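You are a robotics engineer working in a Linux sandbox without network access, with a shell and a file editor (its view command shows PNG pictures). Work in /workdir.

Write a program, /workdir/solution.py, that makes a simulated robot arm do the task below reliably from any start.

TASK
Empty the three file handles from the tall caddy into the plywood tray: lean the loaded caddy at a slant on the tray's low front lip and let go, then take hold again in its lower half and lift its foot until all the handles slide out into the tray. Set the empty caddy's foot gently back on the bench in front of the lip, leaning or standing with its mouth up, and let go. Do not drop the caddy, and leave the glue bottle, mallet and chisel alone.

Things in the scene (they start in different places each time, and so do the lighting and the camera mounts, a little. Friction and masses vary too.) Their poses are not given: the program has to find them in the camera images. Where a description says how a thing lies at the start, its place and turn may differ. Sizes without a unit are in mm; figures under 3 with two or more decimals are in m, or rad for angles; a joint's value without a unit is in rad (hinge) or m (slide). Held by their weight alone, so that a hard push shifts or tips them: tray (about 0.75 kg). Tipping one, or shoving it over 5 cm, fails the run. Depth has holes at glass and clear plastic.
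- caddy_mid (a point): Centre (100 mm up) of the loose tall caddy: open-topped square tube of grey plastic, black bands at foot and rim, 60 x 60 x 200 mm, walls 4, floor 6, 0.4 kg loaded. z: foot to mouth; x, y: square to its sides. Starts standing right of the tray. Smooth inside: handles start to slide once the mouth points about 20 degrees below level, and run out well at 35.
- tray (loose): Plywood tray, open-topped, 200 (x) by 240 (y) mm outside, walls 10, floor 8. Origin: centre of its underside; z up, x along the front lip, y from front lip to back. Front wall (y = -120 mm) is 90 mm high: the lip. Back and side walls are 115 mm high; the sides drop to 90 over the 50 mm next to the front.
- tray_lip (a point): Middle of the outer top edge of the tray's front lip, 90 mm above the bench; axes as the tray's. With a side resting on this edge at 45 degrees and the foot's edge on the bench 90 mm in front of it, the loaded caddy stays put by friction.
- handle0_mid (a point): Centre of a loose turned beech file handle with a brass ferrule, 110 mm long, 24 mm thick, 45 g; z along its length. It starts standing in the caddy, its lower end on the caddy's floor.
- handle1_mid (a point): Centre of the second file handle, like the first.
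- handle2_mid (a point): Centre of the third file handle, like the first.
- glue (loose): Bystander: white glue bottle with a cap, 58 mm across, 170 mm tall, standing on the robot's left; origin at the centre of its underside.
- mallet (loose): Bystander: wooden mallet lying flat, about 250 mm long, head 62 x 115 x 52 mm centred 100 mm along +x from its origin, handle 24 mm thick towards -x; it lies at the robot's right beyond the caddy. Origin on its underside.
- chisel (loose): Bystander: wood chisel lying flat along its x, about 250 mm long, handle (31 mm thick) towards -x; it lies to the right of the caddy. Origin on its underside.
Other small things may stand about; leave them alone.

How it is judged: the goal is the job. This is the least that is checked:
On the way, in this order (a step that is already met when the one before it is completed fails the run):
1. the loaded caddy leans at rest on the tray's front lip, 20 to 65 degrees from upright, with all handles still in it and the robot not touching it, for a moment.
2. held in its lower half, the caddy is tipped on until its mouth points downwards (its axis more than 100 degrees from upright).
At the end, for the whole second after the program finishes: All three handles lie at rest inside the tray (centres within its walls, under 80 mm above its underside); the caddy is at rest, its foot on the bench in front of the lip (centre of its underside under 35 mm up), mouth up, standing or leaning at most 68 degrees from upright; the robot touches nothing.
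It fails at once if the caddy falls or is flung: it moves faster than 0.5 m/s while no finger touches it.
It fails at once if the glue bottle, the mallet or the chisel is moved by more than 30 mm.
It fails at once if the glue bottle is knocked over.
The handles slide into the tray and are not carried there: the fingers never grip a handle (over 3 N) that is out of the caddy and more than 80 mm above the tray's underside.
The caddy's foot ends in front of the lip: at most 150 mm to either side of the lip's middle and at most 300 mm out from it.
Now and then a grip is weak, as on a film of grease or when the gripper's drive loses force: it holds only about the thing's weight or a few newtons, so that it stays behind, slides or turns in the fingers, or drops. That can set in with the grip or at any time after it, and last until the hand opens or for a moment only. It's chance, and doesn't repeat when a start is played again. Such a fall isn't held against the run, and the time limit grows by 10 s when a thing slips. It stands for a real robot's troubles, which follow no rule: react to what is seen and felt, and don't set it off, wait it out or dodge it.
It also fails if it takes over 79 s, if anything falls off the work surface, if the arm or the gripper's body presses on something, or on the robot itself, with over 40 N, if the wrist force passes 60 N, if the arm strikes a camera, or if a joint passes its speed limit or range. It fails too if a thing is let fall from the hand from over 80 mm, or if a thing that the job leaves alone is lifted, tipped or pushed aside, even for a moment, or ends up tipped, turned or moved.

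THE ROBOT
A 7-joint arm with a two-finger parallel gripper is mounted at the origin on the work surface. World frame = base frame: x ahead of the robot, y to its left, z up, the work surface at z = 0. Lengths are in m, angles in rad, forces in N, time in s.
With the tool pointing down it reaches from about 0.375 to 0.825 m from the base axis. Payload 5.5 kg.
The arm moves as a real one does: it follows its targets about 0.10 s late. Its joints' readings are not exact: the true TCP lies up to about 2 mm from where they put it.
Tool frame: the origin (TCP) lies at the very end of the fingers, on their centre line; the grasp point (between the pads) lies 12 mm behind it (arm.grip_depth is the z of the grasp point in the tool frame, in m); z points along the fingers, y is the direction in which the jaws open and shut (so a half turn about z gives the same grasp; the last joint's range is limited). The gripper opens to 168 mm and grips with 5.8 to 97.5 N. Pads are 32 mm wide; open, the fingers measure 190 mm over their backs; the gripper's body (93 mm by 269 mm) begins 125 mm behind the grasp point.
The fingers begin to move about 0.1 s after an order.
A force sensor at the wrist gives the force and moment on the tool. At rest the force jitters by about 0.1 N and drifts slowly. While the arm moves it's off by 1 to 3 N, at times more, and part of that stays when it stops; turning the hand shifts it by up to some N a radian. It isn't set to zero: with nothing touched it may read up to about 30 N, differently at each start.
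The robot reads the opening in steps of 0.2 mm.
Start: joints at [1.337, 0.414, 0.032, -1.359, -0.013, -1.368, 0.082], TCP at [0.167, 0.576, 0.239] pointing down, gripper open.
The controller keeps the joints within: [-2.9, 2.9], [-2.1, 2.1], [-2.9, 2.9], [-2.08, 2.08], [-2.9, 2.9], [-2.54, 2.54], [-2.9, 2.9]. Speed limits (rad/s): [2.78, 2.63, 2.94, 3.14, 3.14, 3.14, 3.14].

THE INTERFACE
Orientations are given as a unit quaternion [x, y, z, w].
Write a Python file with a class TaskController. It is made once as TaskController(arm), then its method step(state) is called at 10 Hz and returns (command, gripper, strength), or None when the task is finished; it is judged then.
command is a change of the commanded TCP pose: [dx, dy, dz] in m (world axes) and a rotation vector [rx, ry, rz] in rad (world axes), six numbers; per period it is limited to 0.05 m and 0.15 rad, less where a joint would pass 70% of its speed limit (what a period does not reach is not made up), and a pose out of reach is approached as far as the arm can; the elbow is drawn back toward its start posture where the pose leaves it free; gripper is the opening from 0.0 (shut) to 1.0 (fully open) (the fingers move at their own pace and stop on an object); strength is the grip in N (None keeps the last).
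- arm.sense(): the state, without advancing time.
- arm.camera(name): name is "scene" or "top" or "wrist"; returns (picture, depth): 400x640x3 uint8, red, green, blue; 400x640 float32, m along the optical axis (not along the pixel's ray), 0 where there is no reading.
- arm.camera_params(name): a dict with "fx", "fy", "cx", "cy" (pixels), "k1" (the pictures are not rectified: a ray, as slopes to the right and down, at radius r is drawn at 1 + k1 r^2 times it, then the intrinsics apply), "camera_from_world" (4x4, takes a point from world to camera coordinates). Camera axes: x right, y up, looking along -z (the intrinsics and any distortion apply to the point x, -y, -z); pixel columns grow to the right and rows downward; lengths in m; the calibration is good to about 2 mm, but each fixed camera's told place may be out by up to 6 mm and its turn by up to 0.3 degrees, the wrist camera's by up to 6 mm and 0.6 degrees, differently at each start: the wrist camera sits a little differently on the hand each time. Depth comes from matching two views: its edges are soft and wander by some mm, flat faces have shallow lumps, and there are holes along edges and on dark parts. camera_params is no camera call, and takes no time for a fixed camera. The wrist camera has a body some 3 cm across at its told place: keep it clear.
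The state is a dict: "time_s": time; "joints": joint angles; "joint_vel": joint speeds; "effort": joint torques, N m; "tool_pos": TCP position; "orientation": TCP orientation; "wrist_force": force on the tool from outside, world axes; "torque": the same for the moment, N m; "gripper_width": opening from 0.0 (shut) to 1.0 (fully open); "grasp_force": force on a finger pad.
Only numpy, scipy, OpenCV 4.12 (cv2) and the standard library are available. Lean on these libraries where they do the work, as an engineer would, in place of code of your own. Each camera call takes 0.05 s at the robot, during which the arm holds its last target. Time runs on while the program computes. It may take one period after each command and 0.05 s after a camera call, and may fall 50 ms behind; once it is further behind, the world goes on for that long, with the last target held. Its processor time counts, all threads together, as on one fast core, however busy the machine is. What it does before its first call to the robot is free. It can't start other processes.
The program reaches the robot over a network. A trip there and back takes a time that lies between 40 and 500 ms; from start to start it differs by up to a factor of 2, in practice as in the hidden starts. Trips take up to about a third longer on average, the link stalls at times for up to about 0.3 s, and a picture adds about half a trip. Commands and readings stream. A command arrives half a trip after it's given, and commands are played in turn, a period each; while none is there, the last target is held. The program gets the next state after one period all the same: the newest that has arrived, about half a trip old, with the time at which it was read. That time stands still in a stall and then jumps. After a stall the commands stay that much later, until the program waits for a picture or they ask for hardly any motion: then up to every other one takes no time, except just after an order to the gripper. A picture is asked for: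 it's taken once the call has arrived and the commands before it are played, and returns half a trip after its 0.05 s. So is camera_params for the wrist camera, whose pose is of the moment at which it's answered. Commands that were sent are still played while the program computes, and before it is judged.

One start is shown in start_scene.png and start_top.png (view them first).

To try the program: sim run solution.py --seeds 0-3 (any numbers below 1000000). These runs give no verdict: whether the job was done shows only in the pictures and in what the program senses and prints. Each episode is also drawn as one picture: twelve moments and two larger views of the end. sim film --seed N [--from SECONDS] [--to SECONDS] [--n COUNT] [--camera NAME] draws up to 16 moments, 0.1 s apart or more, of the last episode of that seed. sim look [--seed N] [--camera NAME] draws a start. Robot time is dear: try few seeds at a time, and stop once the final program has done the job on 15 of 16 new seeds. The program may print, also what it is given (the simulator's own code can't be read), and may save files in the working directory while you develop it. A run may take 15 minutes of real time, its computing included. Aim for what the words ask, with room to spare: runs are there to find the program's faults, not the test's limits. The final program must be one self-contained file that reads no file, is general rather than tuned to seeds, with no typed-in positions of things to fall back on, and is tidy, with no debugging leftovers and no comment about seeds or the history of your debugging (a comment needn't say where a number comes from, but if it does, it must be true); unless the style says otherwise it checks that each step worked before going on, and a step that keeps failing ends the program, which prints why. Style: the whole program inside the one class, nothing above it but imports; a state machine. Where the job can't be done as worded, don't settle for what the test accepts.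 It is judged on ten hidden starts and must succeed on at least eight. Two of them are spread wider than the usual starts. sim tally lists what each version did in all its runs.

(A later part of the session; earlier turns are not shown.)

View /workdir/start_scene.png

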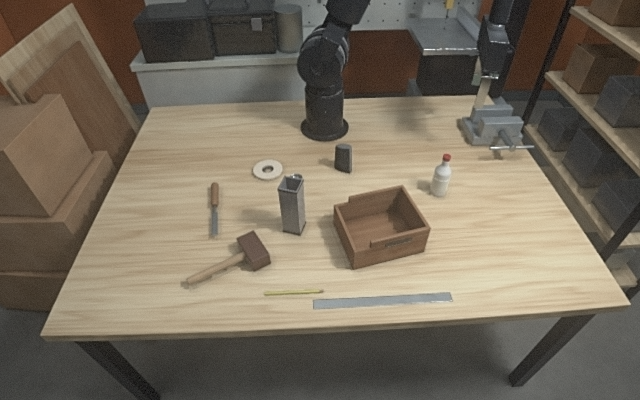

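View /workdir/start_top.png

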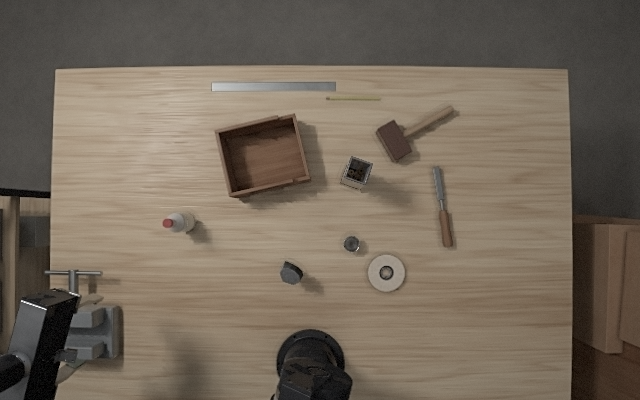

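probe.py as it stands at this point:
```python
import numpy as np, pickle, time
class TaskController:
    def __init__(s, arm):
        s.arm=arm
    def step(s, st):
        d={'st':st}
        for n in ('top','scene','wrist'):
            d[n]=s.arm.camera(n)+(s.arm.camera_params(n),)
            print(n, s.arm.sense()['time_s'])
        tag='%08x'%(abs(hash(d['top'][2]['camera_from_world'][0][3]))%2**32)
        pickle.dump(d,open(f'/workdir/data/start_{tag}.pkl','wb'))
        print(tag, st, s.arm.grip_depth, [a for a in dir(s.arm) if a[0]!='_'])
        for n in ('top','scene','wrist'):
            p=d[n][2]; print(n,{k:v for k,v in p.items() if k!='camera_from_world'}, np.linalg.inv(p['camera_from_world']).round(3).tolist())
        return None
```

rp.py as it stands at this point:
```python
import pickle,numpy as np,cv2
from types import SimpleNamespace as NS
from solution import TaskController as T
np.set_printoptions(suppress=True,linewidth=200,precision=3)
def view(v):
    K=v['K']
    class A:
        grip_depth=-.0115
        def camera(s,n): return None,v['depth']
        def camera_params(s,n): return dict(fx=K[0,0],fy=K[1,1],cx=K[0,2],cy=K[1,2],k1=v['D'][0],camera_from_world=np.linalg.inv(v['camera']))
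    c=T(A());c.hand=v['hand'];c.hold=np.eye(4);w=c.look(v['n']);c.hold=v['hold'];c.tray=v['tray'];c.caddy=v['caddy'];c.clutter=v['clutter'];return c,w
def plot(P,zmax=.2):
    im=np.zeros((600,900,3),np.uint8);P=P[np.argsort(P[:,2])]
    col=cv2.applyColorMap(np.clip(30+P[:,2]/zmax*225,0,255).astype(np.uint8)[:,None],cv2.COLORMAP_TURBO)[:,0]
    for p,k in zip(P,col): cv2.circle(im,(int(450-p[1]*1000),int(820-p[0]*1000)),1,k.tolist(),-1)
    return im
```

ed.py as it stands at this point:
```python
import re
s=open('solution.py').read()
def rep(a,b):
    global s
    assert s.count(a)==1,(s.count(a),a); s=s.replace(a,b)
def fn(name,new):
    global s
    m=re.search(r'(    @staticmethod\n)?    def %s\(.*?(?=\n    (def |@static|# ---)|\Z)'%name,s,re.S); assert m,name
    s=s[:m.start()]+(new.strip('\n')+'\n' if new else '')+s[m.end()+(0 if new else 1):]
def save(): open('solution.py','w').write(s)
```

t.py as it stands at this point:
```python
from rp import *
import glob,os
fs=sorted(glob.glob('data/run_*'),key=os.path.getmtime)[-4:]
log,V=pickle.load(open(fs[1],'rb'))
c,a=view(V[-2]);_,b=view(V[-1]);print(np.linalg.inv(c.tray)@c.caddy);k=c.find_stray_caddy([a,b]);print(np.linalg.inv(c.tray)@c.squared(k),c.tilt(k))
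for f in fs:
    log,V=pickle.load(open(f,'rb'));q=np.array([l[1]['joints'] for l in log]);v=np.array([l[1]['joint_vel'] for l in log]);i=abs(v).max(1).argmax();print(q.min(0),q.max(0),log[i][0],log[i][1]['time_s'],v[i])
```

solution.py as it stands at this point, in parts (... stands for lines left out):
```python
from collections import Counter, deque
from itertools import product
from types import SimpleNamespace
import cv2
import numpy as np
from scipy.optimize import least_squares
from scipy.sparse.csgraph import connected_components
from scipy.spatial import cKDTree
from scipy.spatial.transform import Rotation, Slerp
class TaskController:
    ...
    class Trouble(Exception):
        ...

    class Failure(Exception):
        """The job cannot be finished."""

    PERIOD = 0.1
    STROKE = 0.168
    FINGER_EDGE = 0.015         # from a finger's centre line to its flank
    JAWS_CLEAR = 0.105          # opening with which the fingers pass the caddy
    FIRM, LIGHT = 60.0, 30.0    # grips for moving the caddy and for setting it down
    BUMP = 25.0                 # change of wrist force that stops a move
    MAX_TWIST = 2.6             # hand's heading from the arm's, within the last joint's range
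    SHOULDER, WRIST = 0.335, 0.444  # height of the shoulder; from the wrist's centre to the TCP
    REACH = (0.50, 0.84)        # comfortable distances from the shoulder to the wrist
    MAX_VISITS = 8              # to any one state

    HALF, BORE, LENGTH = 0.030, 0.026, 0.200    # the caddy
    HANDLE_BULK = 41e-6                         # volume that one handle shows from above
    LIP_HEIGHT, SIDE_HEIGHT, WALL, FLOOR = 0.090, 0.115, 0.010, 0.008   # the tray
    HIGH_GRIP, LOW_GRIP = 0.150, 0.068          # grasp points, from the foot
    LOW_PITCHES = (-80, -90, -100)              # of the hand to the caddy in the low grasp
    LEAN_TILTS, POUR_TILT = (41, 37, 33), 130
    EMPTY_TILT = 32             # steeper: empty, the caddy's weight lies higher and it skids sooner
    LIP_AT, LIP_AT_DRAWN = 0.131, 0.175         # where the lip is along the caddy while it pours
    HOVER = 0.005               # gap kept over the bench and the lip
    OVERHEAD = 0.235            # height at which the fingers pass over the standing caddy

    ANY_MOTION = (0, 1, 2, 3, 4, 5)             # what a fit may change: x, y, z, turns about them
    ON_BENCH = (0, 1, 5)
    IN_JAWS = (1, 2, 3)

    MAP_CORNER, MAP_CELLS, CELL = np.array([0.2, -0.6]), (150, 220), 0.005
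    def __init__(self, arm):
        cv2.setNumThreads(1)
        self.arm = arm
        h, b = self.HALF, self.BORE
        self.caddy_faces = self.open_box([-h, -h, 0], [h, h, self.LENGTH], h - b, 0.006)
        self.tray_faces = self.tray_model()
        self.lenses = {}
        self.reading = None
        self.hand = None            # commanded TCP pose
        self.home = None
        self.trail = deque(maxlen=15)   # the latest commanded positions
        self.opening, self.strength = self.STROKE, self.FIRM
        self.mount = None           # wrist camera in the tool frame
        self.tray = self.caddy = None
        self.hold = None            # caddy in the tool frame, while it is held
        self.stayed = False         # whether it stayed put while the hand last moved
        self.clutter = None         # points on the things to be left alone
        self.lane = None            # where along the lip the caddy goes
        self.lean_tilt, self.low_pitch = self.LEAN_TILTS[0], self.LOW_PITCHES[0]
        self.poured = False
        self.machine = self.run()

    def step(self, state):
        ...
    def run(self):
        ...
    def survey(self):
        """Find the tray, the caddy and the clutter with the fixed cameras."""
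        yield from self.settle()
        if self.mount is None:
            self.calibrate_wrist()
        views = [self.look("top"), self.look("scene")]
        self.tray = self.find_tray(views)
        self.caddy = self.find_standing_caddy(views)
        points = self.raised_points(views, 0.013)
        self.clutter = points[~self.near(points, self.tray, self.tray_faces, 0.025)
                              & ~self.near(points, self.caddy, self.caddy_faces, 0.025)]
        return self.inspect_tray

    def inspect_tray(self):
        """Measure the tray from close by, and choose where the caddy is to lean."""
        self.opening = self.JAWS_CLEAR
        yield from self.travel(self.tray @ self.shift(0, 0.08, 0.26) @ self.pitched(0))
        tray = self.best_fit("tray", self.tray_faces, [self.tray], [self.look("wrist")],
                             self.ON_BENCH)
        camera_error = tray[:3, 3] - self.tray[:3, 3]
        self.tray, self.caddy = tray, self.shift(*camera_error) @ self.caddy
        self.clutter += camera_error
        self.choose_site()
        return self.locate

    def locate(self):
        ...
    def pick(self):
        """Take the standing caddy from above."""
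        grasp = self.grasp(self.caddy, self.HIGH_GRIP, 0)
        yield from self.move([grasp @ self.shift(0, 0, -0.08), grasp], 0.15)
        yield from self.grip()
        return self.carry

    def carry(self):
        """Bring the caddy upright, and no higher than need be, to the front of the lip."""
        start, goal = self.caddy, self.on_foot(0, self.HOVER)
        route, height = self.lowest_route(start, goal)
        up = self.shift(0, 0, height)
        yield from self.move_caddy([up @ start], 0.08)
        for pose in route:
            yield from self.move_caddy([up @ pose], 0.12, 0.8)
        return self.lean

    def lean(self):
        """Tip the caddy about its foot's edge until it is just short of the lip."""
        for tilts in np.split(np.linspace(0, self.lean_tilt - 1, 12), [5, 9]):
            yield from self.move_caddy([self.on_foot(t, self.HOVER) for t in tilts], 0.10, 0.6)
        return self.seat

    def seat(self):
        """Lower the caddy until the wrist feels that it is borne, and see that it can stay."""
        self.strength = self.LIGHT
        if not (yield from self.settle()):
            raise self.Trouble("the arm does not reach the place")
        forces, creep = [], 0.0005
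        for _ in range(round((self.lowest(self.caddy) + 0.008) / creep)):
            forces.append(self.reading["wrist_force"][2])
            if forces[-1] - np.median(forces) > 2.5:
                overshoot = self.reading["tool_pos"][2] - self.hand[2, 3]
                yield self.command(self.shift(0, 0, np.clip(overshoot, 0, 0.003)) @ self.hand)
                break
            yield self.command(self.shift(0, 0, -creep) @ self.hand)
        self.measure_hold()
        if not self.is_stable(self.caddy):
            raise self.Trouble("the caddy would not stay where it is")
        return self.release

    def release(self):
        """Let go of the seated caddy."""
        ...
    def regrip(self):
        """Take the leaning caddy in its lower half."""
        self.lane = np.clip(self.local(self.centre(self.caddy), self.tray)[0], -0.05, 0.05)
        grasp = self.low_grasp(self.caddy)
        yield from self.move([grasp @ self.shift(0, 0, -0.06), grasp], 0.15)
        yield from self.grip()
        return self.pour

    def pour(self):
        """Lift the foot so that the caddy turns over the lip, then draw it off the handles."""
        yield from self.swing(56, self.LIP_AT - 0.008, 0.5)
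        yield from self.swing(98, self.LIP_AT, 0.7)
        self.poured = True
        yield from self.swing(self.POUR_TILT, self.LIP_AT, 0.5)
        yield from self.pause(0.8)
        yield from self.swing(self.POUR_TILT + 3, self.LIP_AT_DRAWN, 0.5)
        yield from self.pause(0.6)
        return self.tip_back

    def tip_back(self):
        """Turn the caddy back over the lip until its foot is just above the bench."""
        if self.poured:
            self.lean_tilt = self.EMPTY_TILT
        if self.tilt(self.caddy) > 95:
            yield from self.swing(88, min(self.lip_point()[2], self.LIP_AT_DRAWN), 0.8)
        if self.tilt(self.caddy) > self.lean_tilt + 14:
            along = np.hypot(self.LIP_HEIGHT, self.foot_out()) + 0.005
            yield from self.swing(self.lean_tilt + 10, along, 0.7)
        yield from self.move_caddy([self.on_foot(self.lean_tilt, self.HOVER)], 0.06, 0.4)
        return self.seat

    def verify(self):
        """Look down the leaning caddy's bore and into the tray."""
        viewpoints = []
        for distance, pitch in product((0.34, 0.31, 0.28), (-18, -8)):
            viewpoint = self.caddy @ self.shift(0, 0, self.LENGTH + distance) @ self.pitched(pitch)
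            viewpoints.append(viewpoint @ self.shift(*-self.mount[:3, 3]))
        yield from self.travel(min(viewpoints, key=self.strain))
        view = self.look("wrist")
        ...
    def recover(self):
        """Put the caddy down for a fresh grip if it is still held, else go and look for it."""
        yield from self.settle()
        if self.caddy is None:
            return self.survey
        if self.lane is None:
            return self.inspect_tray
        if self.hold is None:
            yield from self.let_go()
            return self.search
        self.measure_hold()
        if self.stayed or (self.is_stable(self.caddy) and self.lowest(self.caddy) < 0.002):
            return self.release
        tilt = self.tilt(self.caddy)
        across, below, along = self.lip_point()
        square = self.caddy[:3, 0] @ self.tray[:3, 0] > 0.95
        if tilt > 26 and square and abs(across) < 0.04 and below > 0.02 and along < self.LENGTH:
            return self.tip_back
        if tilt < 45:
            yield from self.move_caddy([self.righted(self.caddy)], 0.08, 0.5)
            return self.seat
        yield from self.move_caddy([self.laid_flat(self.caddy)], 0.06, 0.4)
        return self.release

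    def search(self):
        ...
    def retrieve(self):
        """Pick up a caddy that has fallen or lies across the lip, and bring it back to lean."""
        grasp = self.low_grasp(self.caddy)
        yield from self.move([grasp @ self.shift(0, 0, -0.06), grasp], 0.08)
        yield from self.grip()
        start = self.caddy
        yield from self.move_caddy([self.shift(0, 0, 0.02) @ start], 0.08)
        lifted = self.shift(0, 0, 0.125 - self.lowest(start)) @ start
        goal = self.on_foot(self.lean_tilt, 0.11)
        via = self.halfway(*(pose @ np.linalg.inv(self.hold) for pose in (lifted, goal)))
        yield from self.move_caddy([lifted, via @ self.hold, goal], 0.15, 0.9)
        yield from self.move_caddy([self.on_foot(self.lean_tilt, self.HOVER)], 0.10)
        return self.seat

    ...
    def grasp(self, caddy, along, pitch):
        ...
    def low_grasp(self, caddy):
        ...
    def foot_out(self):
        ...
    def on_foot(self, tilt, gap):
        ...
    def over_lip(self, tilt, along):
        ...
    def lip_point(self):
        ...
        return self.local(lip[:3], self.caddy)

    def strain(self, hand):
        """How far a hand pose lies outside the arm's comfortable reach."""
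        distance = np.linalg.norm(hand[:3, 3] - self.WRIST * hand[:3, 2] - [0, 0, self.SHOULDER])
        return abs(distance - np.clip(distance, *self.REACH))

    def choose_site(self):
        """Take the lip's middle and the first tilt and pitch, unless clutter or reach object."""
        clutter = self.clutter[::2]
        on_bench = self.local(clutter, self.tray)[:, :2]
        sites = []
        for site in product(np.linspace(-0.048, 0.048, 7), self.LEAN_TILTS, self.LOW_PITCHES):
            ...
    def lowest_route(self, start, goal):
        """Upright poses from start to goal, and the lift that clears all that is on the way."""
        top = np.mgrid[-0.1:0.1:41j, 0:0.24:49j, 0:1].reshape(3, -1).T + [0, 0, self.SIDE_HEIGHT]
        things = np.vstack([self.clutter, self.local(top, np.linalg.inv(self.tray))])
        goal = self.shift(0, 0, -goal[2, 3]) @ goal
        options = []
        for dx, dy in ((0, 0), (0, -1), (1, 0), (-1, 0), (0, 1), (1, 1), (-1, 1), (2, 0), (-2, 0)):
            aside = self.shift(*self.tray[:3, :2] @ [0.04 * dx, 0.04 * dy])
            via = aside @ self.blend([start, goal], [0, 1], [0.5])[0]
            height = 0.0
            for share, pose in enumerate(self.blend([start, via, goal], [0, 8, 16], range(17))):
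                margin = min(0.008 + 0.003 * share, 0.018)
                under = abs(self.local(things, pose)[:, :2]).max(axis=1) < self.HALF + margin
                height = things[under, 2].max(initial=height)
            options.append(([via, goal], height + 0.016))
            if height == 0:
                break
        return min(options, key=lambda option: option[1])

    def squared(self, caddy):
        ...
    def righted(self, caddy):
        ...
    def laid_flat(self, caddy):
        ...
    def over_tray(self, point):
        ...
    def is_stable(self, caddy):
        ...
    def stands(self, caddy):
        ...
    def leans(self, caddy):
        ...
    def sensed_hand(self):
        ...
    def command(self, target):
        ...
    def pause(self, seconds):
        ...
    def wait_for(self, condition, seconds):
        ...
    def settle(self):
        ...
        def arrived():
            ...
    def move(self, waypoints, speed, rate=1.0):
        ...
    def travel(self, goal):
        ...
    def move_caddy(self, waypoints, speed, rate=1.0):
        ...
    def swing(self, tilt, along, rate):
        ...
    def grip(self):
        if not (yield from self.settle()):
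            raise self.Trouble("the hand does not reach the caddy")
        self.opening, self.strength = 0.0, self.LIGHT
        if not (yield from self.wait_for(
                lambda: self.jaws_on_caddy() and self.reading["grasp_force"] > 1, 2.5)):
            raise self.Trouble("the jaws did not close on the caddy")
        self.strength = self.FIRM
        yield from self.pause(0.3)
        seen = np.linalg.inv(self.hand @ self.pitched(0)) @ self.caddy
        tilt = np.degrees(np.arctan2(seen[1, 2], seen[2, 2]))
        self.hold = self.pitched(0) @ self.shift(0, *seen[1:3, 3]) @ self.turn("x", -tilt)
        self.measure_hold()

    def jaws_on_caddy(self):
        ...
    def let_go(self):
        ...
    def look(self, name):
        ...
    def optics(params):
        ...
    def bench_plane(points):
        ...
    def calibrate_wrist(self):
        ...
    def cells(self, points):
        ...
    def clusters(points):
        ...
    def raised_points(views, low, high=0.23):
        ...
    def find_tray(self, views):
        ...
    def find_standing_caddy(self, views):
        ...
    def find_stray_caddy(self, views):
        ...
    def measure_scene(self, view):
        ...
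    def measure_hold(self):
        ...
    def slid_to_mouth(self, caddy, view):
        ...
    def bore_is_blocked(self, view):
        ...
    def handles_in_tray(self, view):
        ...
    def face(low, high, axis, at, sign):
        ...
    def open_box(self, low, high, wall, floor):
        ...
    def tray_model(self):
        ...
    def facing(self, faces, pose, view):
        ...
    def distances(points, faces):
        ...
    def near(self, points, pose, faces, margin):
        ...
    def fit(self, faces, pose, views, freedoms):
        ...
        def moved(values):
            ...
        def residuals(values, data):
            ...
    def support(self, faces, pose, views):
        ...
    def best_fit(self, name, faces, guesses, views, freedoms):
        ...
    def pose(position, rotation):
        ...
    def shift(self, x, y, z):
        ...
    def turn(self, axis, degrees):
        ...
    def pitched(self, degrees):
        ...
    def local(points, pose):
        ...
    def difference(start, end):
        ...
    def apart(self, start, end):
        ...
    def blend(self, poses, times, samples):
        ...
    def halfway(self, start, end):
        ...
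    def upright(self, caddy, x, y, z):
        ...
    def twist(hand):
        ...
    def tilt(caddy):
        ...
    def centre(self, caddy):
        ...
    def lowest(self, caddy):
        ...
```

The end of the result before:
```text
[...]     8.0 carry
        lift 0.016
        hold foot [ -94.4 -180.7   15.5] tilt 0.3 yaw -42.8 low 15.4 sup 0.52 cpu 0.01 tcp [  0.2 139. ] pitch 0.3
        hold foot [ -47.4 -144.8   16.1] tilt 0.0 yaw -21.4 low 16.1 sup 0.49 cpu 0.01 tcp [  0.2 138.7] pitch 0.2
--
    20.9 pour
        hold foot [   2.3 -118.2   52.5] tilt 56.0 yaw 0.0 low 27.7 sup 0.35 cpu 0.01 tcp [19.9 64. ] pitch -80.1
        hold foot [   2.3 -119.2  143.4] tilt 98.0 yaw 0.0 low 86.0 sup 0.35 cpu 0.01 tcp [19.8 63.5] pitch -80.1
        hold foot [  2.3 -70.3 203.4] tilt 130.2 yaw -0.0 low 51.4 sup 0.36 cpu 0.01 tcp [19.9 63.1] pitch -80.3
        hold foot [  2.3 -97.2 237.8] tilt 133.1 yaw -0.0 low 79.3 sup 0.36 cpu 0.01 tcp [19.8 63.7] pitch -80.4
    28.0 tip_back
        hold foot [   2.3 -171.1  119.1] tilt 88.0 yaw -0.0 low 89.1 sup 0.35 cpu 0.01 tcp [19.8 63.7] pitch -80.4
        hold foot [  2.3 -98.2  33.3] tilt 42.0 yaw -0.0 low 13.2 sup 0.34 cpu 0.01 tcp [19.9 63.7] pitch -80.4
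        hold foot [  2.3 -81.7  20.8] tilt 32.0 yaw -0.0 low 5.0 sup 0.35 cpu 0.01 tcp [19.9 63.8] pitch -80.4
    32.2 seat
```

```bash
cd /workdir; sim run probe.py --seeds 103 | head -1; sim run probe.py --seeds 106 | head -1; cat > t.py <<'E'
from rp import *
import glob,os
rows=[]
for f in sorted(glob.glob('data/start_*'),key=os.path.getmtime)[-2:]:
    print(f);d=pickle.load(open(f,'rb'))
    class A:
        grip_depth=-.0115
        def sense(s): return d['st']
        def camera(s,n): return d[n][:2]
        def camera_params(s,n): return d[n][2]
    c=T(A());c.reading=d['st'];c.hand=c.sensed_hand();list(c.survey())
    P=c.local(c.clutter,c.tray);im=plot(P*[2,2,1]+[.5,.3,0]);cv2.rectangle(im,(0,120),(150,520),(255,255,255))
    for k in range(1,6): cv2.line(im,(150+100*k,315),(150+100*k,325),(255,255,255))
    rows.append(np.hstack([cv2.resize(d['top'][0][90:290,230:530,::-1],None,fx=3,fy=3),im]))
cv2.imwrite('m.png',np.vstack(rows))
E
python3 t.py
```

View /workdir/m.png

View /workdir/pics/part_1_106.png

```text
seed 103: ran (1.87 s)
seed 106: ran (1.97 s)
data/start_82d8faa0.pkl
data/start_34134a78.pkl
```

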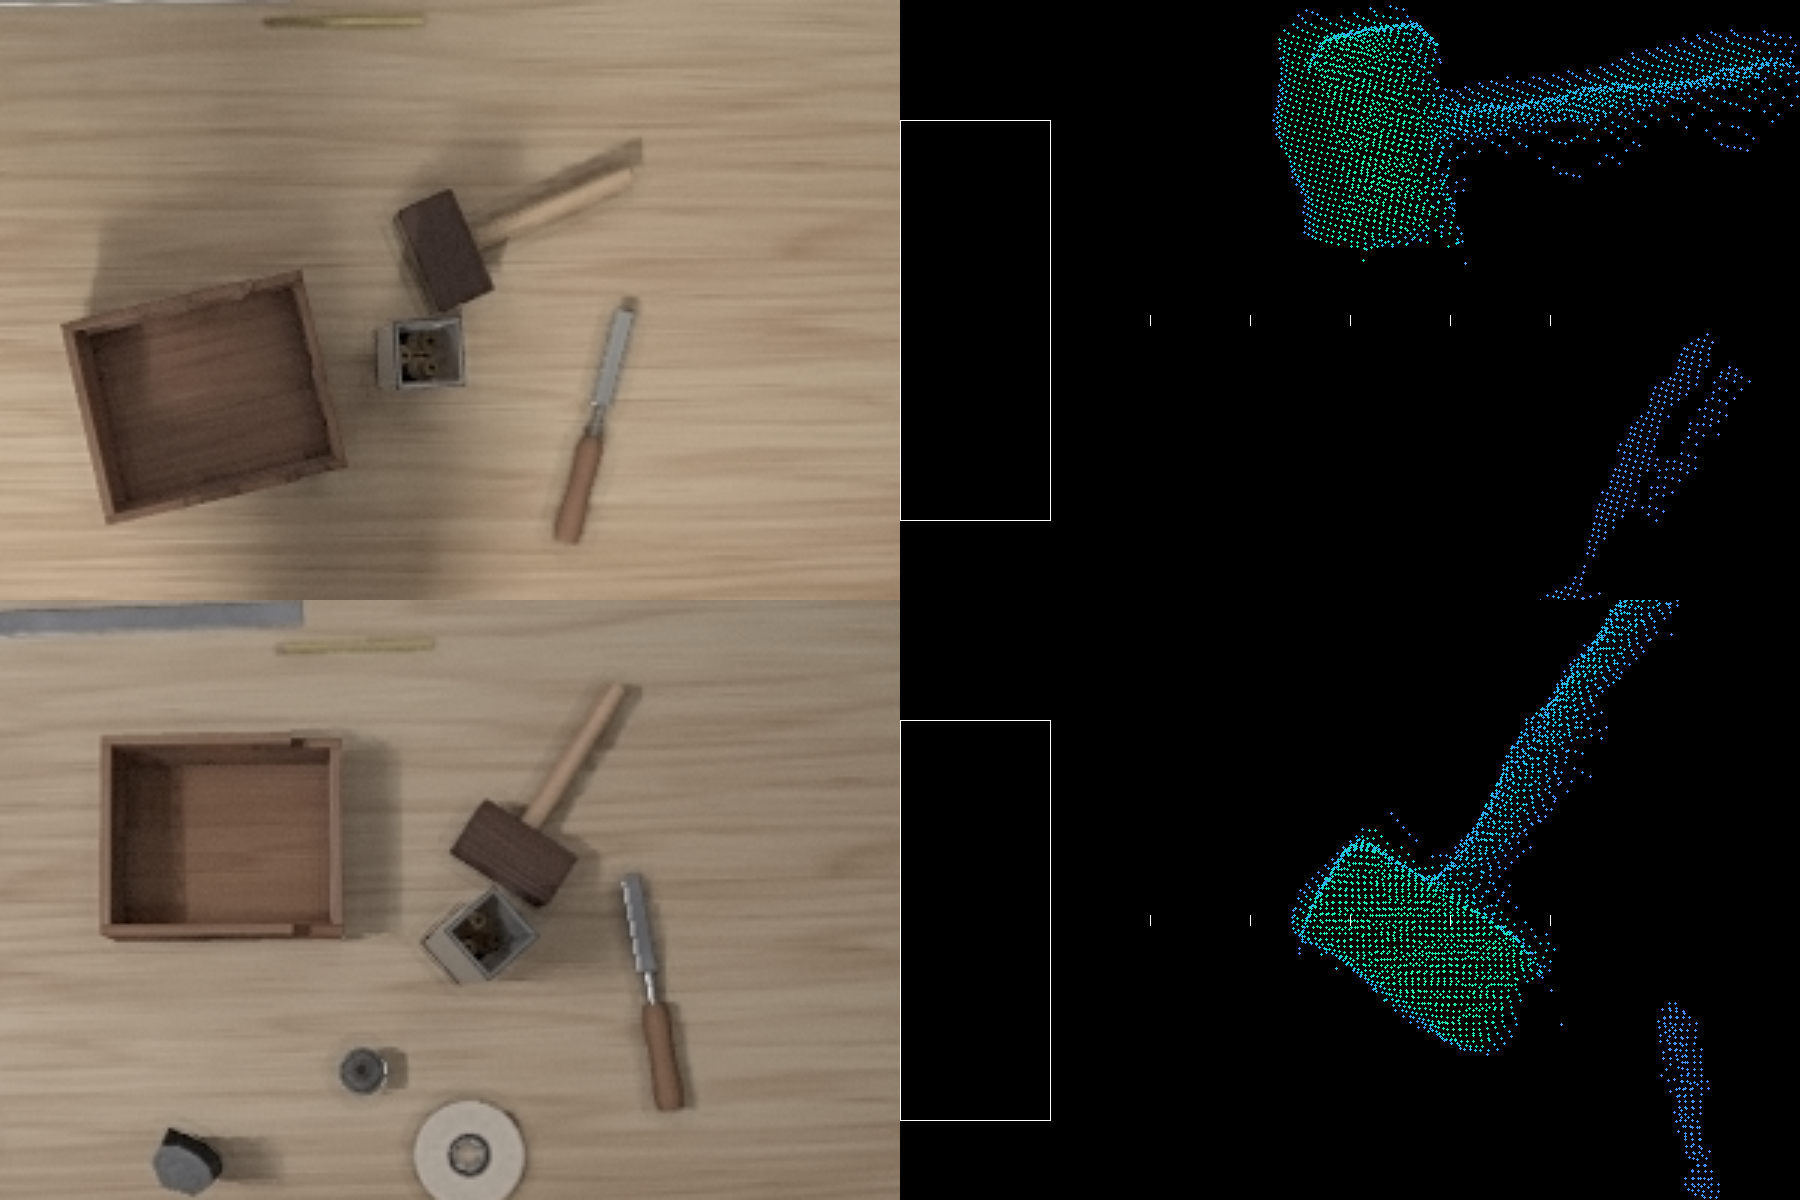

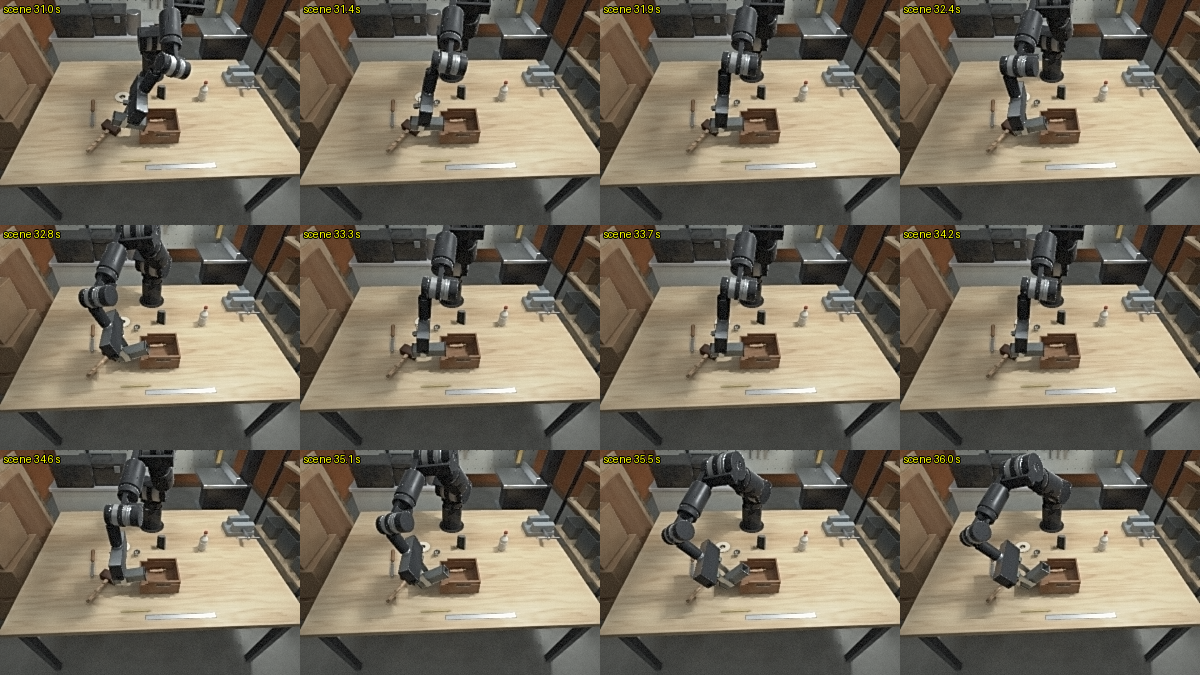

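```bash
cd /workdir; sed -n '1,/return q,c.apart/p' k2.py > k3.py; cat >> k3.py <<'E'
import glob
D=[]
for f in glob.glob('data/run_*'):
    for n,st,h in pickle.load(open(f,'rb'))[0]:
        z=R.from_quat(st['orientation']).as_matrix()[:,2];D.append((np.linalg.norm(st['tool_pos']-.444*z-[0,0,.335]),st['joints'][3],z[1]))
D=np.array(D)
for m in (D[:,2]<-.4,abs(D[:,2])<.2,D[:,2]>.4): E=D[m];print(E[E[:,0].argmin()],E[E[:,1].argmin()],E[E[:,0].argmax()])
c.tray=c.shift(.468,-.103,0)@c.turn('z',12)
for c.lane in (-.048,-.016,0,.048):
  for c.low_pitch in(-80,-100):
    c.lean_tilt=33;q=q0;o=[]
    for G in [c.tray@c.shift(0,.08,.26)@c.pitched(0),c.grasp(c.on_foot(0,0),.15,0),c.grasp(c.on_foot(33,0),.15,0),c.low_grasp(c.on_foot(33,0)),c.low_grasp(c.over_lip(98,.131)),c.low_grasp(c.over_lip(115,.131)),c.low_grasp(c.over_lip(130,.131)),c.low_grasp(c.over_lip(133,.175))]:
        q,e=go(q,G);o.append('%.2f d%.3f e%.0f'%(q[3],np.linalg.norm(G[:3,3]-.444*G[:3,2]-[0,0,.335]),e*1e3))
    print(c.lane,c.low_pitch,' | '.join(o))
log,V=pickle.load(open('data/run_4fe556c0.pkl','rb')) if glob.glob('data/run_4fe556c0*') else (None,None)
log,V=pickle.load(open('data/run_95553c40.pkl','rb'));v=[v for v in V if v['state']=='pour'][-1];k,w=view(v);a=v['hand']@v['hold'];print(k.apart(a,k.slid_to_mouth(a,w)))
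E
python3 k3.py
```

```text
[ 0.517 -1.906 -0.41 ] [ 0.522 -1.917 -0.407] [ 0.758 -1.141 -0.544]
[ 0.471 -1.952  0.173] [ 0.473 -1.969  0.182] [ 0.779 -1.032  0.001]
[ 0.458 -1.956  0.473] [ 0.459 -1.957  0.414] [ 0.85  -0.674  0.723]
-0.048 -80 -1.61 d0.584 e0 | -1.75 d0.542 e0 | -2.08 d0.425 e34 | -1.37 d0.678 e0 | -2.05 d0.454 e0 | -2.08 d0.421 e41 | -2.08 d0.415 e53 | -2.08 d0.415 e54
-0.048 -100 -1.61 d0.584 e0 | -1.75 d0.542 e0 | -2.08 d0.425 e34 | -1.12 d0.751 e0 | -1.84 d0.521 e0 | -2.00 d0.466 e0 | -2.08 d0.433 e20 | -2.08 d0.443 e6
-0.016 -80 -1.61 d0.584 e0 | -1.69 d0.566 e0 | -2.07 d0.455 e0 | -1.31 d0.697 e0 | -1.98 d0.482 e0 | -2.08 d0.451 e3 | -2.08 d0.445 e17 | -2.08 d0.445 e17
-0.016 -100 -1.61 d0.584 e0 | -1.69 d0.566 e0 | -2.07 d0.455 e0 | -1.06 d0.768 e0 | -1.78 d0.545 e0 | -1.94 d0.493 e0 | -2.05 d0.462 e0 | -2.02 d0.471 e0
0 -80 -1.61 d0.584 e0 | -1.66 d0.578 e0 | -2.03 d0.470 e0 | -1.28 d0.707 e0 | -1.94 d0.496 e0 | -2.05 d0.466 e0 | -2.08 d0.460 e0 | -2.08 d0.460 e0
0 -100 -1.61 d0.584 e0 | -1.66 d0.578 e0 | -2.03 d0.470 e0 | -1.02 d0.777 e0 | -1.75 d0.557 e0 | -1.90 d0.507 e0 | -2.01 d0.477 e0 | -1.99 d0.485 e0
0.048 -80 -1.61 d0.584 e0 | -1.55 d0.615 e0 | -1.91 d0.515 e0 | -1.18 d0.737 e0 | -1.83 d0.538 e0 | -1.93 d0.511 e0 | -1.96 d0.506 e0 | -1.96 d0.506 e0
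0.048 -100 -1.61 d0.584 e0 | -1.55 d0.615 e0 | -1.91 d0.515 e0 | -0.90 d0.805 e0 | -1.65 d0.596 e0 | -1.80 d0.549 e0 | -1.90 d0.521 e0 | -1.88 d0.529 e0
[0.001 0.   ]
```

```bash
cd /workdir; cat > e7.py <<'E'
from ed import *
rep("REACH = (0.50, 0.84) ","REACH = (0.47, 0.85) ")
rep("FIRM, LIGHT = 60.0, 30.0    # grips for moving the caddy and for setting it down","FIRM, LIGHT = 50.0, 26.0    # grips: against the load's leverage, and one that gives in a bump")
rep("BUMP = 25.0 ","BUMP = 15.0 ")
rep("(41, 37, 33), 130","(41, 37, 33, 29), 130")
rep("    LIP_AT, LIP_AT_DRAWN = 0.131, 0.175         # where the lip is along the caddy while it pours\n",
"    LIP_AT, LIP_AT_DRAWN = 0.131, 0.175         # where the lip is along the caddy while it pours\n    RAISED_TILT = 60            # up to which the foot is kept close to the tray\n")
rep("self.STROKE, self.FIRM\n","self.STROKE, self.LIGHT\n")
rep("0.12, 0.8)\n        return self.lean","0.12, 0.8)\n        yield from self.move_caddy([goal], 0.04)\n        return self.lean")
rep("        for tilts in np.split(","        self.strength = self.FIRM\n        for tilts in np.split(")
rep("for t in tilts], 0.10, 0.6)","for t in tilts], 0.08, 0.5)")
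rep("        self.strength = self.FIRM\n        yield from self.pause(0.3)","        yield from self.pause(0.3)")
rep("        yield from self.swing(56, self.LIP_AT - 0.008, 0.5)","        self.strength = self.FIRM\n        yield from self.swing(self.RAISED_TILT, self.lip_at_raised(), 0.5)")
rep("        yield from self.grip()\n        start = self.caddy\n","        yield from self.grip()\n        start, self.strength = self.caddy, self.FIRM\n")
rep("self.on_foot(self.lean_tilt, self.HOVER)], 0.10)","self.on_foot(self.lean_tilt, self.HOVER)], 0.06)")
fn('tip_back','''
    def tip_back(self):
        """Turn the caddy back over the lip until its foot is just above the bench."""
        if self.poured:
            self.lean_tilt = min(self.lean_tilt, self.EMPTY_TILT)
        if self.tilt(self.caddy) > 95:
            yield from self.swing(90, min(self.lip_point()[2], self.LIP_AT + 0.01), 0.7)
        self.strength = self.LIGHT
        if self.tilt(self.caddy) > self.RAISED_TILT:
            yield from self.swing(self.RAISED_TILT, self.lip_at_raised(), 0.6)
        if self.tilt(self.caddy) > self.lean_tilt + 12:
            yield from self.swing(self.lean_tilt + 6, self.lip_at_raised(), 0.5)
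        yield from self.move_caddy([self.on_foot(self.lean_tilt, self.HOVER)], 0.04, 0.3)
        return self.seat
''')
fn('on_foot','''
    def lip_at_raised(self):
        """Where the lip is along the caddy with its foot raised: a little lower than leaning."""
        return np.hypot(self.LIP_HEIGHT, self.foot_out()) - 0.006

    def on_foot(self, tilt, gap):
        """Caddy pose `gap` above the bench, its foot reaching as far out as when it leans."""
        inward = 2 * self.HALF * (np.cos(np.radians(tilt)) - np.cos(np.radians(self.lean_tilt)))
        return (self.tray @ self.shift(self.lane, inward - self.foot_out(), gap)
                @ self.turn("x", -tilt) @ self.shift(0, -self.HALF, 0))
''')
fn('choose_site','''
    def room(self, clutter, pose, half_x, half_y, low, high):
        """Gap between the clutter and a box around a pose's z axis; 25 mm counts as plenty."""
        offsets = abs(self.local(clutter, pose) - [0, 0, (low + high) / 2])
        return (offsets - [half_x, half_y, (high - low) / 2]).max(axis=1).min(initial=0.025)

    def choose_site(self):
        """Take the lip's middle and the first tilt and pitch, unless clutter or reach object."""
        clutter = self.clutter[np.linalg.norm(self.clutter - self.tray[:3, 3], axis=1) < 0.35]
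        sites = []
        for self.lane, self.lean_tilt in product(np.linspace(-0.048, 0.048, 9), self.LEAN_TILTS):
            leaning = self.on_foot(self.lean_tilt, 0)
            swept = [self.on_foot(0, 0), leaning, self.over_lip(90, self.LIP_AT + 0.01),
                     self.over_lip(75, self.LIP_AT)]
            swept += [self.over_lip(tilt, self.lip_at_raised())
                      for tilt in np.linspace(self.lean_tilt + 6, self.RAISED_TILT, 3)]
            from_caddy = min(self.room(clutter, pose, self.HALF, self.HALF, 0, self.LENGTH)
                             for pose in swept)
            for self.low_pitch in self.LOW_PITCHES:
                low = self.low_grasp(self.on_foot(min(self.lean_tilt, self.EMPTY_TILT), 0))
                room = min(from_caddy, self.room(clutter, low, *self.FINGERS_BOX),
                           self.room(clutter, low, *self.BODY_BOX))
                hands = [low, self.grasp(leaning, self.HIGH_GRIP, 0),
                         self.low_grasp(self.over_lip(self.POUR_TILT, self.LIP_AT))]
                cost = (200 * (0.025 - room) ** 2 + sum(map(self.strain, hands))
                        + 0.3 * abs(self.lane) - 0.0007 * (self.lean_tilt + self.low_pitch))
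                if room > 0.005:
                    sites.append((cost, self.lane, self.lean_tilt, self.low_pitch))
        if not sites:
            raise self.Failure("there is no room for the caddy in front of the lip")
        _, self.lane, self.lean_tilt, self.low_pitch = min(sites)
''')
rep("    JAWS_CLEAR","    FINGERS_BOX = (0.016, 0.064, -0.137, 0.0)   # half widths and z range in the tool frame\n    BODY_BOX = (0.047, 0.135, -0.45, -0.137)\n    JAWS_CLEAR")
rep("for self.lane, self.lean_tilt in product(np.linspace(-0.048, 0.048, 9), self.LEAN_TILTS):\n","for site in product(np.linspace(-0.048, 0.048, 9), self.LEAN_TILTS):\n            self.lane, self.lean_tilt = site\n")
rep("for self.low_pitch in self.LOW_PITCHES:\n","for pitch in self.LOW_PITCHES:\n                self.low_pitch = pitch\n")
rep("self.caddy_faces, 0.025)]","self.caddy_faces, 0.02)]")
rep("margin = min(0.008 + 0.003 * share, 0.018)","margin = min(0.005 + 0.003 * min(share, 16 - share), 0.018)")
rep("""            options.append(([via, goal], height + 0.016))
            if height == 0:
                break
        return min(options, key=lambda option: option[1])""","""            if not options or height < options[-1][1] - 0.01:
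                options.append(([via, goal], height))
            if height == 0:
                break
        route, height = options[-1]
        return route, height + 0.016""")
rep("""        self.measure_hold()
        slip = self.apart(hold @ middle, self.hold @ middle)
        if (slip > tolerance).any():
            self.stayed = (self.apart(start @ middle, self.caddy @ middle) < tolerance).all()
            raise self.Trouble(f"the caddy slipped by {slip[0] * 1000:.0f} mm and "
                               f"{np.degrees(slip[1]):.0f} degrees")
""","""        for _ in range(2):      # a handle on its way out can mislead one picture
            self.measure_hold()
            slip = self.apart(hold @ middle, self.hold @ middle)
            if (slip < tolerance).all():
                return
        self.stayed = (self.apart(start @ middle, self.caddy @ middle) < tolerance).all()
        raise self.Trouble(f"the caddy slipped by {slip[0] * 1000:.0f} mm and "
                           f"{np.degrees(slip[1]):.0f} degrees")
""")
save()
E
python3 e7.py; cat > t.py <<'E'
from rp import *
import glob,time
for f in sorted(glob.glob('data/start_*')):
    d=pickle.load(open(f,'rb'))
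    class A:
        grip_depth=-.0115
        def sense(s): return d['st']
        def camera(s,n): return d[n][:2]
        def camera_params(s,n): return d[n][2]
    c=T(A());c.reading=d['st'];c.hand=c.sensed_hand();list(c.survey());t=time.time();c.choose_site();t=time.time()-t
    print(f,round(t,2),round(c.lane,3),c.lean_tilt,c.low_pitch,round(c.room(c.clutter,c.on_foot(0,0),.03,.03,0,.2),3),c.lowest_route(c.squared(c.caddy),c.on_foot(0,.005))[1])
E
python3 t.py; cat solution.py dbg.py > dev.py; sim run dev.py --seeds 103;  sim run dev.py --seeds 106
```

```text
data/start_0c4e6d80.pkl 0.06 0.0 41 -80 0.025 0.016
data/start_34134a78.pkl 0.09 0.048 33 -80 0.013 0.07137113884185017
data/start_5ff842d0.pkl 0.08 0.0 29 -80 0.025 0.016
data/start_7dcd80d0.pkl 0.05 0.0 41 -80 0.025 0.016
data/start_82d8faa0.pkl 0.09 0.012 33 -80 0.018 0.016
data/start_8808b1a0.pkl 0.07 0.0 41 -80 0.025 0.016
data/start_b3205bb0.pkl 0.08 0.0 41 -80 0.025 0.016
data/start_bc72f800.pkl 0.06 0.0 41 -80 0.025 0.016
seed 103: ran (40.86 s, 0.29 s of it while the program computed)
  peaks (forces smoothed over 0.04 s; joint_speed as a share of its limit): {'wrist_N': 14.96, 'joint_speed': 0.48}
  printed:
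    0.0 survey
    tag 4fe556c0
    0.2 inspect_tray
    3.6 locate
        scene foot [ -7.4 -89.5   0. ] tilt 0.0 yaw -9.5 low 0.0 sup 0.47 cpu 0.04 tray [ 468.4 -102.9] 11.9 sup 0.73 lane 0.012 33 -80
    5.2 pick
        hold foot [ -7.5 -90.1   0.6] tilt 0.1 yaw -9.5 low 0.6 sup 0.50 cpu 0.02 tcp [  1.  137.9] pitch 0.1
    7.7 carry
        lift 0.016
        hold foot [ -7.5 -90.   16.8] tilt 0.2 yaw -9.5 low 16.7 sup 0.50 cpu 0.01 tcp [  0.9 137.7] pitch 0.2
        hold foot [-37.8 -84.6  16.3] tilt 0.1 yaw -4.7 low 16.3 sup 0.49 cpu 0.01 tcp [  1.  137.7] pitch 0.2
        hold foot [ 12.  -79.1  15.8] tilt 0.1 yaw -0.0 low 15.8 sup 0.51 cpu 0.01 tcp [  1.  137.9] pitch 0.0
        hold foot [ 12.  -78.5   5.1] tilt 0.1 yaw -0.0 low 5.1 sup 0.50 cpu 0.01 tcp [  1.  137.8] pitch 0.1
    10.9 lean
        hold foot [ 12.  -79.4  11. ] tilt 11.7 yaw 0.0 low 4.9 sup 0.50 cpu 0.01 tcp [  0.9 137.8] pitch 0.1
        hold foot [ 12.  -81.1  16.7] tilt 23.2 yaw 0.0 low 4.9 sup 0.51 cpu 0.01 tcp [  0.9 137.9] pitch 0.2
        hold foot [ 12.  -83.2  20.9] tilt 32.0 yaw 0.0 low 5.0 sup 0.45 cpu 0.01 tcp [  0.9 137.8] pitch 0.2
    13.7 seat
        hold foot [ 12.  -83.1  16.9] tilt 31.9 yaw 0.0 low 1.0 sup 0.47 cpu 0.01 tcp [  0.9 137.8] pitch 0.2
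    15.3 release
    15.9 locate
        scene foot [ 10.3 -83.9  14. ] tilt 32.4 yaw 0.0 low -2.1 sup 0.41 cpu 0.03 tray [ 469.3 -102. ] 12.3 sup 0.50 lane 0.012 33 -80
    18.5 regrip
        hold foot [ 10.3 -85.   14. ] tilt 32.5 yaw 0.0 low -2.1 sup 0.35 cpu 0.01 tcp [20.  65.2] pitch -80.1
    20.6 pour
        hold foot [  10.1 -101.2   72. ] tilt 60.0 yaw -0.0 low 46.0 sup 0.36 cpu 0.01 tcp [20.  64.8] pitch -80.1
        hold foot [  10.1 -120.1  143.7] tilt 98.0 yaw -0.0 low 86.0 sup 0.33 cpu 0.01 tcp [20.1 65.2] pitch -80.1
        hold foot [ 10.1 -70.4 203.5] tilt 130.2 yaw -0.0 low 51.4 sup 0.35 cpu 0.02 tcp [20.1 65. ] pitch -80.4
        hold foot [ 10.1 -96.8 237.5] tilt 133.1 yaw -0.0 low 79.0 sup 0.35 cpu 0.01 tcp [20.1 65. ] pitch -80.4
    27.9 tip_back
        hold foot [  10.1 -136.   125. ] tilt 90.0 yaw -0.0 low 95.0 sup 0.34 cpu 0.01 tcp [20.  65.1] pitch -80.4
        hold foot [  10.1 -100.4   72.4] tilt 60.0 yaw -0.0 low 46.5 sup 0.34 cpu 0.01 tcp [20.1 65. ] pitch -80.4
        hold foot [ 10.1 -87.4  34.8] tilt 37.9 yaw -0.0 low 16.4 sup 0.35 cpu 0.01 tcp [20.  65.3] pitch -80.4
        hold foot [ 10.1 -81.7  21.1] tilt 32.1 yaw -0.0 low 5.2 sup 0.34 cpu 0.01 tcp [20.1 65.1] pitch -80.4
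    32.8 seat
        hold foot [ 10.1 -80.8  15.5] tilt 31.2 yaw -0.0 low -0.1 sup 0.35 cpu 0.01 tcp [20.1 64.7] pitch -79.5
    34.6 release
    35.2 locate
        scene foot [ 10.7 -81.4  13.1] tilt 31.1 yaw -0.1 low -2.5 sup 0.41 cpu 0.03 tray [ 469.5 -101.3] 12.3 sup 0.47 lane 0.010 32 -80
    36.9 verify
    Done: the empty caddy leans on the lip; the tray shows 3.4 handles' worth.
seed 103 drawn, picture: /workdir/pics/film_42_103.png
1 run
seed 106: ran (44.42 s, 0.38 s of it while the program computed)
  peaks (forces smoothed over 0.04 s; joint_speed as a share of its limit): {'wrist_N': 10.21, 'joint_speed': 0.34}
  printed:
    0.0 survey
    tag 4d0f0da0
    0.2 inspect_tray
    4.0 locate
        scene foot [-105.6 -130.2    0. ] tilt 0.0 yaw -48.5 low 0.0 sup 0.47 cpu 0.03 tray [ 619.3 -109.2] -1.5 sup 0.55 lane 0.000 33 -80
    5.9 pick
        hold foot [-105.4 -130.     1.3] tilt 0.2 yaw -48.5 low 1.1 sup 0.51 cpu 0.01 tcp [  0.2 137.2] pitch 0.2
    8.4 carry
        lift 0.057
        hold foot [-105.9 -130.4   58.8] tilt 0.0 yaw -48.5 low 58.8 sup 0.50 cpu 0.01 tcp [  0.3 137. ] pitch 0.0
        hold foot [-92.5 -63.9  57.9] tilt 0.3 yaw -24.2 low 57.7 sup 0.50 cpu 0.01 tcp [  0.2 137. ] pitch 0.2
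        hold foot [  0.  -79.   57.2] tilt 0.1 yaw -0.0 low 57.2 sup 0.51 cpu 0.01 tcp [  0.2 137.1] pitch 0.1
        hold foot [ -0.  -78.6   5. ] tilt 0.0 yaw -0.0 low 5.0 sup 0.51 cpu 0.01 tcp [  0.2 137. ] pitch 0.1
    14.0 lean
        hold foot [ -0.  -79.3  10.9] tilt 11.6 yaw -0.0 low 4.9 sup 0.52 cpu 0.01 tcp [  0.2 137.2] pitch 0.2
        hold foot [ -0.  -81.   16.6] tilt 23.2 yaw 0.0 low 4.8 sup 0.50 cpu 0.01 tcp [  0.1 137.3] pitch 0.3
        hold foot [  0.  -83.2  20.9] tilt 32.0 yaw -0.0 low 5.0 sup 0.47 cpu 0.01 tcp [  0.1 137.2] pitch 0.3
    16.9 seat
        hold foot [ -0.  -82.9  17.1] tilt 31.8 yaw -0.0 low 1.3 sup 0.46 cpu 0.01 tcp [  0.1 137.2] pitch 0.4
    18.5 release
    19.1 locate
        scene foot [  3.6 -84.4  14.4] tilt 32.7 yaw 0.3 low -2.0 sup 0.41 cpu 0.02 tray [ 619.6 -108.4] -1.3 sup 0.50 lane 0.000 33 -80
    21.7 regrip
        hold foot [  3.6 -86.2  14.5] tilt 32.8 yaw 0.3 low -2.0 sup 0.34 cpu 0.01 tcp [20.6 65.6] pitch -80.1
    23.9 pour
        hold foot [   2.6 -101.1   72. ] tilt 60.0 yaw 0.0 low 46.0 sup 0.34 cpu 0.01 tcp [20.5 65.1] pitch -80.1
        hold foot [   2.6 -119.8  143.5] tilt 98.0 yaw 0.0 low 86.1 sup 0.34 cpu 0.01 tcp [20.5 65.2] pitch -80.1
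        hold foot [  2.6 -70.6 203.8] tilt 130.3 yaw -0.0 low 51.6 sup 0.34 cpu 0.01 tcp [20.6 65.3] pitch -80.4
        hold foot [  2.6 -96.8 237.5] tilt 133.0 yaw 0.0 low 79.1 sup 0.33 cpu 0.01 tcp [20.6 65.3] pitch -80.4
    31.3 tip_back
        hold foot [   2.6 -136.   124.9] tilt 90.0 yaw -0.0 low 94.9 sup 0.34 cpu 0.01 tcp [20.5 65.3] pitch -80.4
        hold foot [   2.6 -100.4   72.4] tilt 60.0 yaw -0.0 low 46.5 sup 0.34 cpu 0.01 tcp [20.6 65.3] pitch -80.4
        hold foot [  2.6 -87.3  35. ] tilt 38.0 yaw -0.0 low 16.6 sup 0.34 cpu 0.01 tcp [20.5 65.3] pitch -80.3
        hold foot [  2.6 -81.7  20.9] tilt 32.0 yaw -0.0 low 5.0 sup 0.34 cpu 0.01 tcp [20.6 65.3] pitch -80.3
    36.3 seat
        hold foot [  2.6 -81.1  17. ] tilt 31.5 yaw -0.0 low 1.3 sup 0.34 cpu 0.01 tcp [20.6 64.9] pitch -79.8
    38.0 release
    38.5 locate
        scene foot [  3.6 -81.9  13.5] tilt 31.2 yaw 0.0 low -2.1 sup 0.40 cpu 0.03 tray [ 620.2 -107.9] -1.3 sup 0.47 lane 0.003 32 -80
    40.3 verify
    Done: the empty caddy leans on the lip; the tray shows 3.4 handles' worth.
seed 106 drawn, picture: /workdir/pics/film_43_106.png
1 run
```

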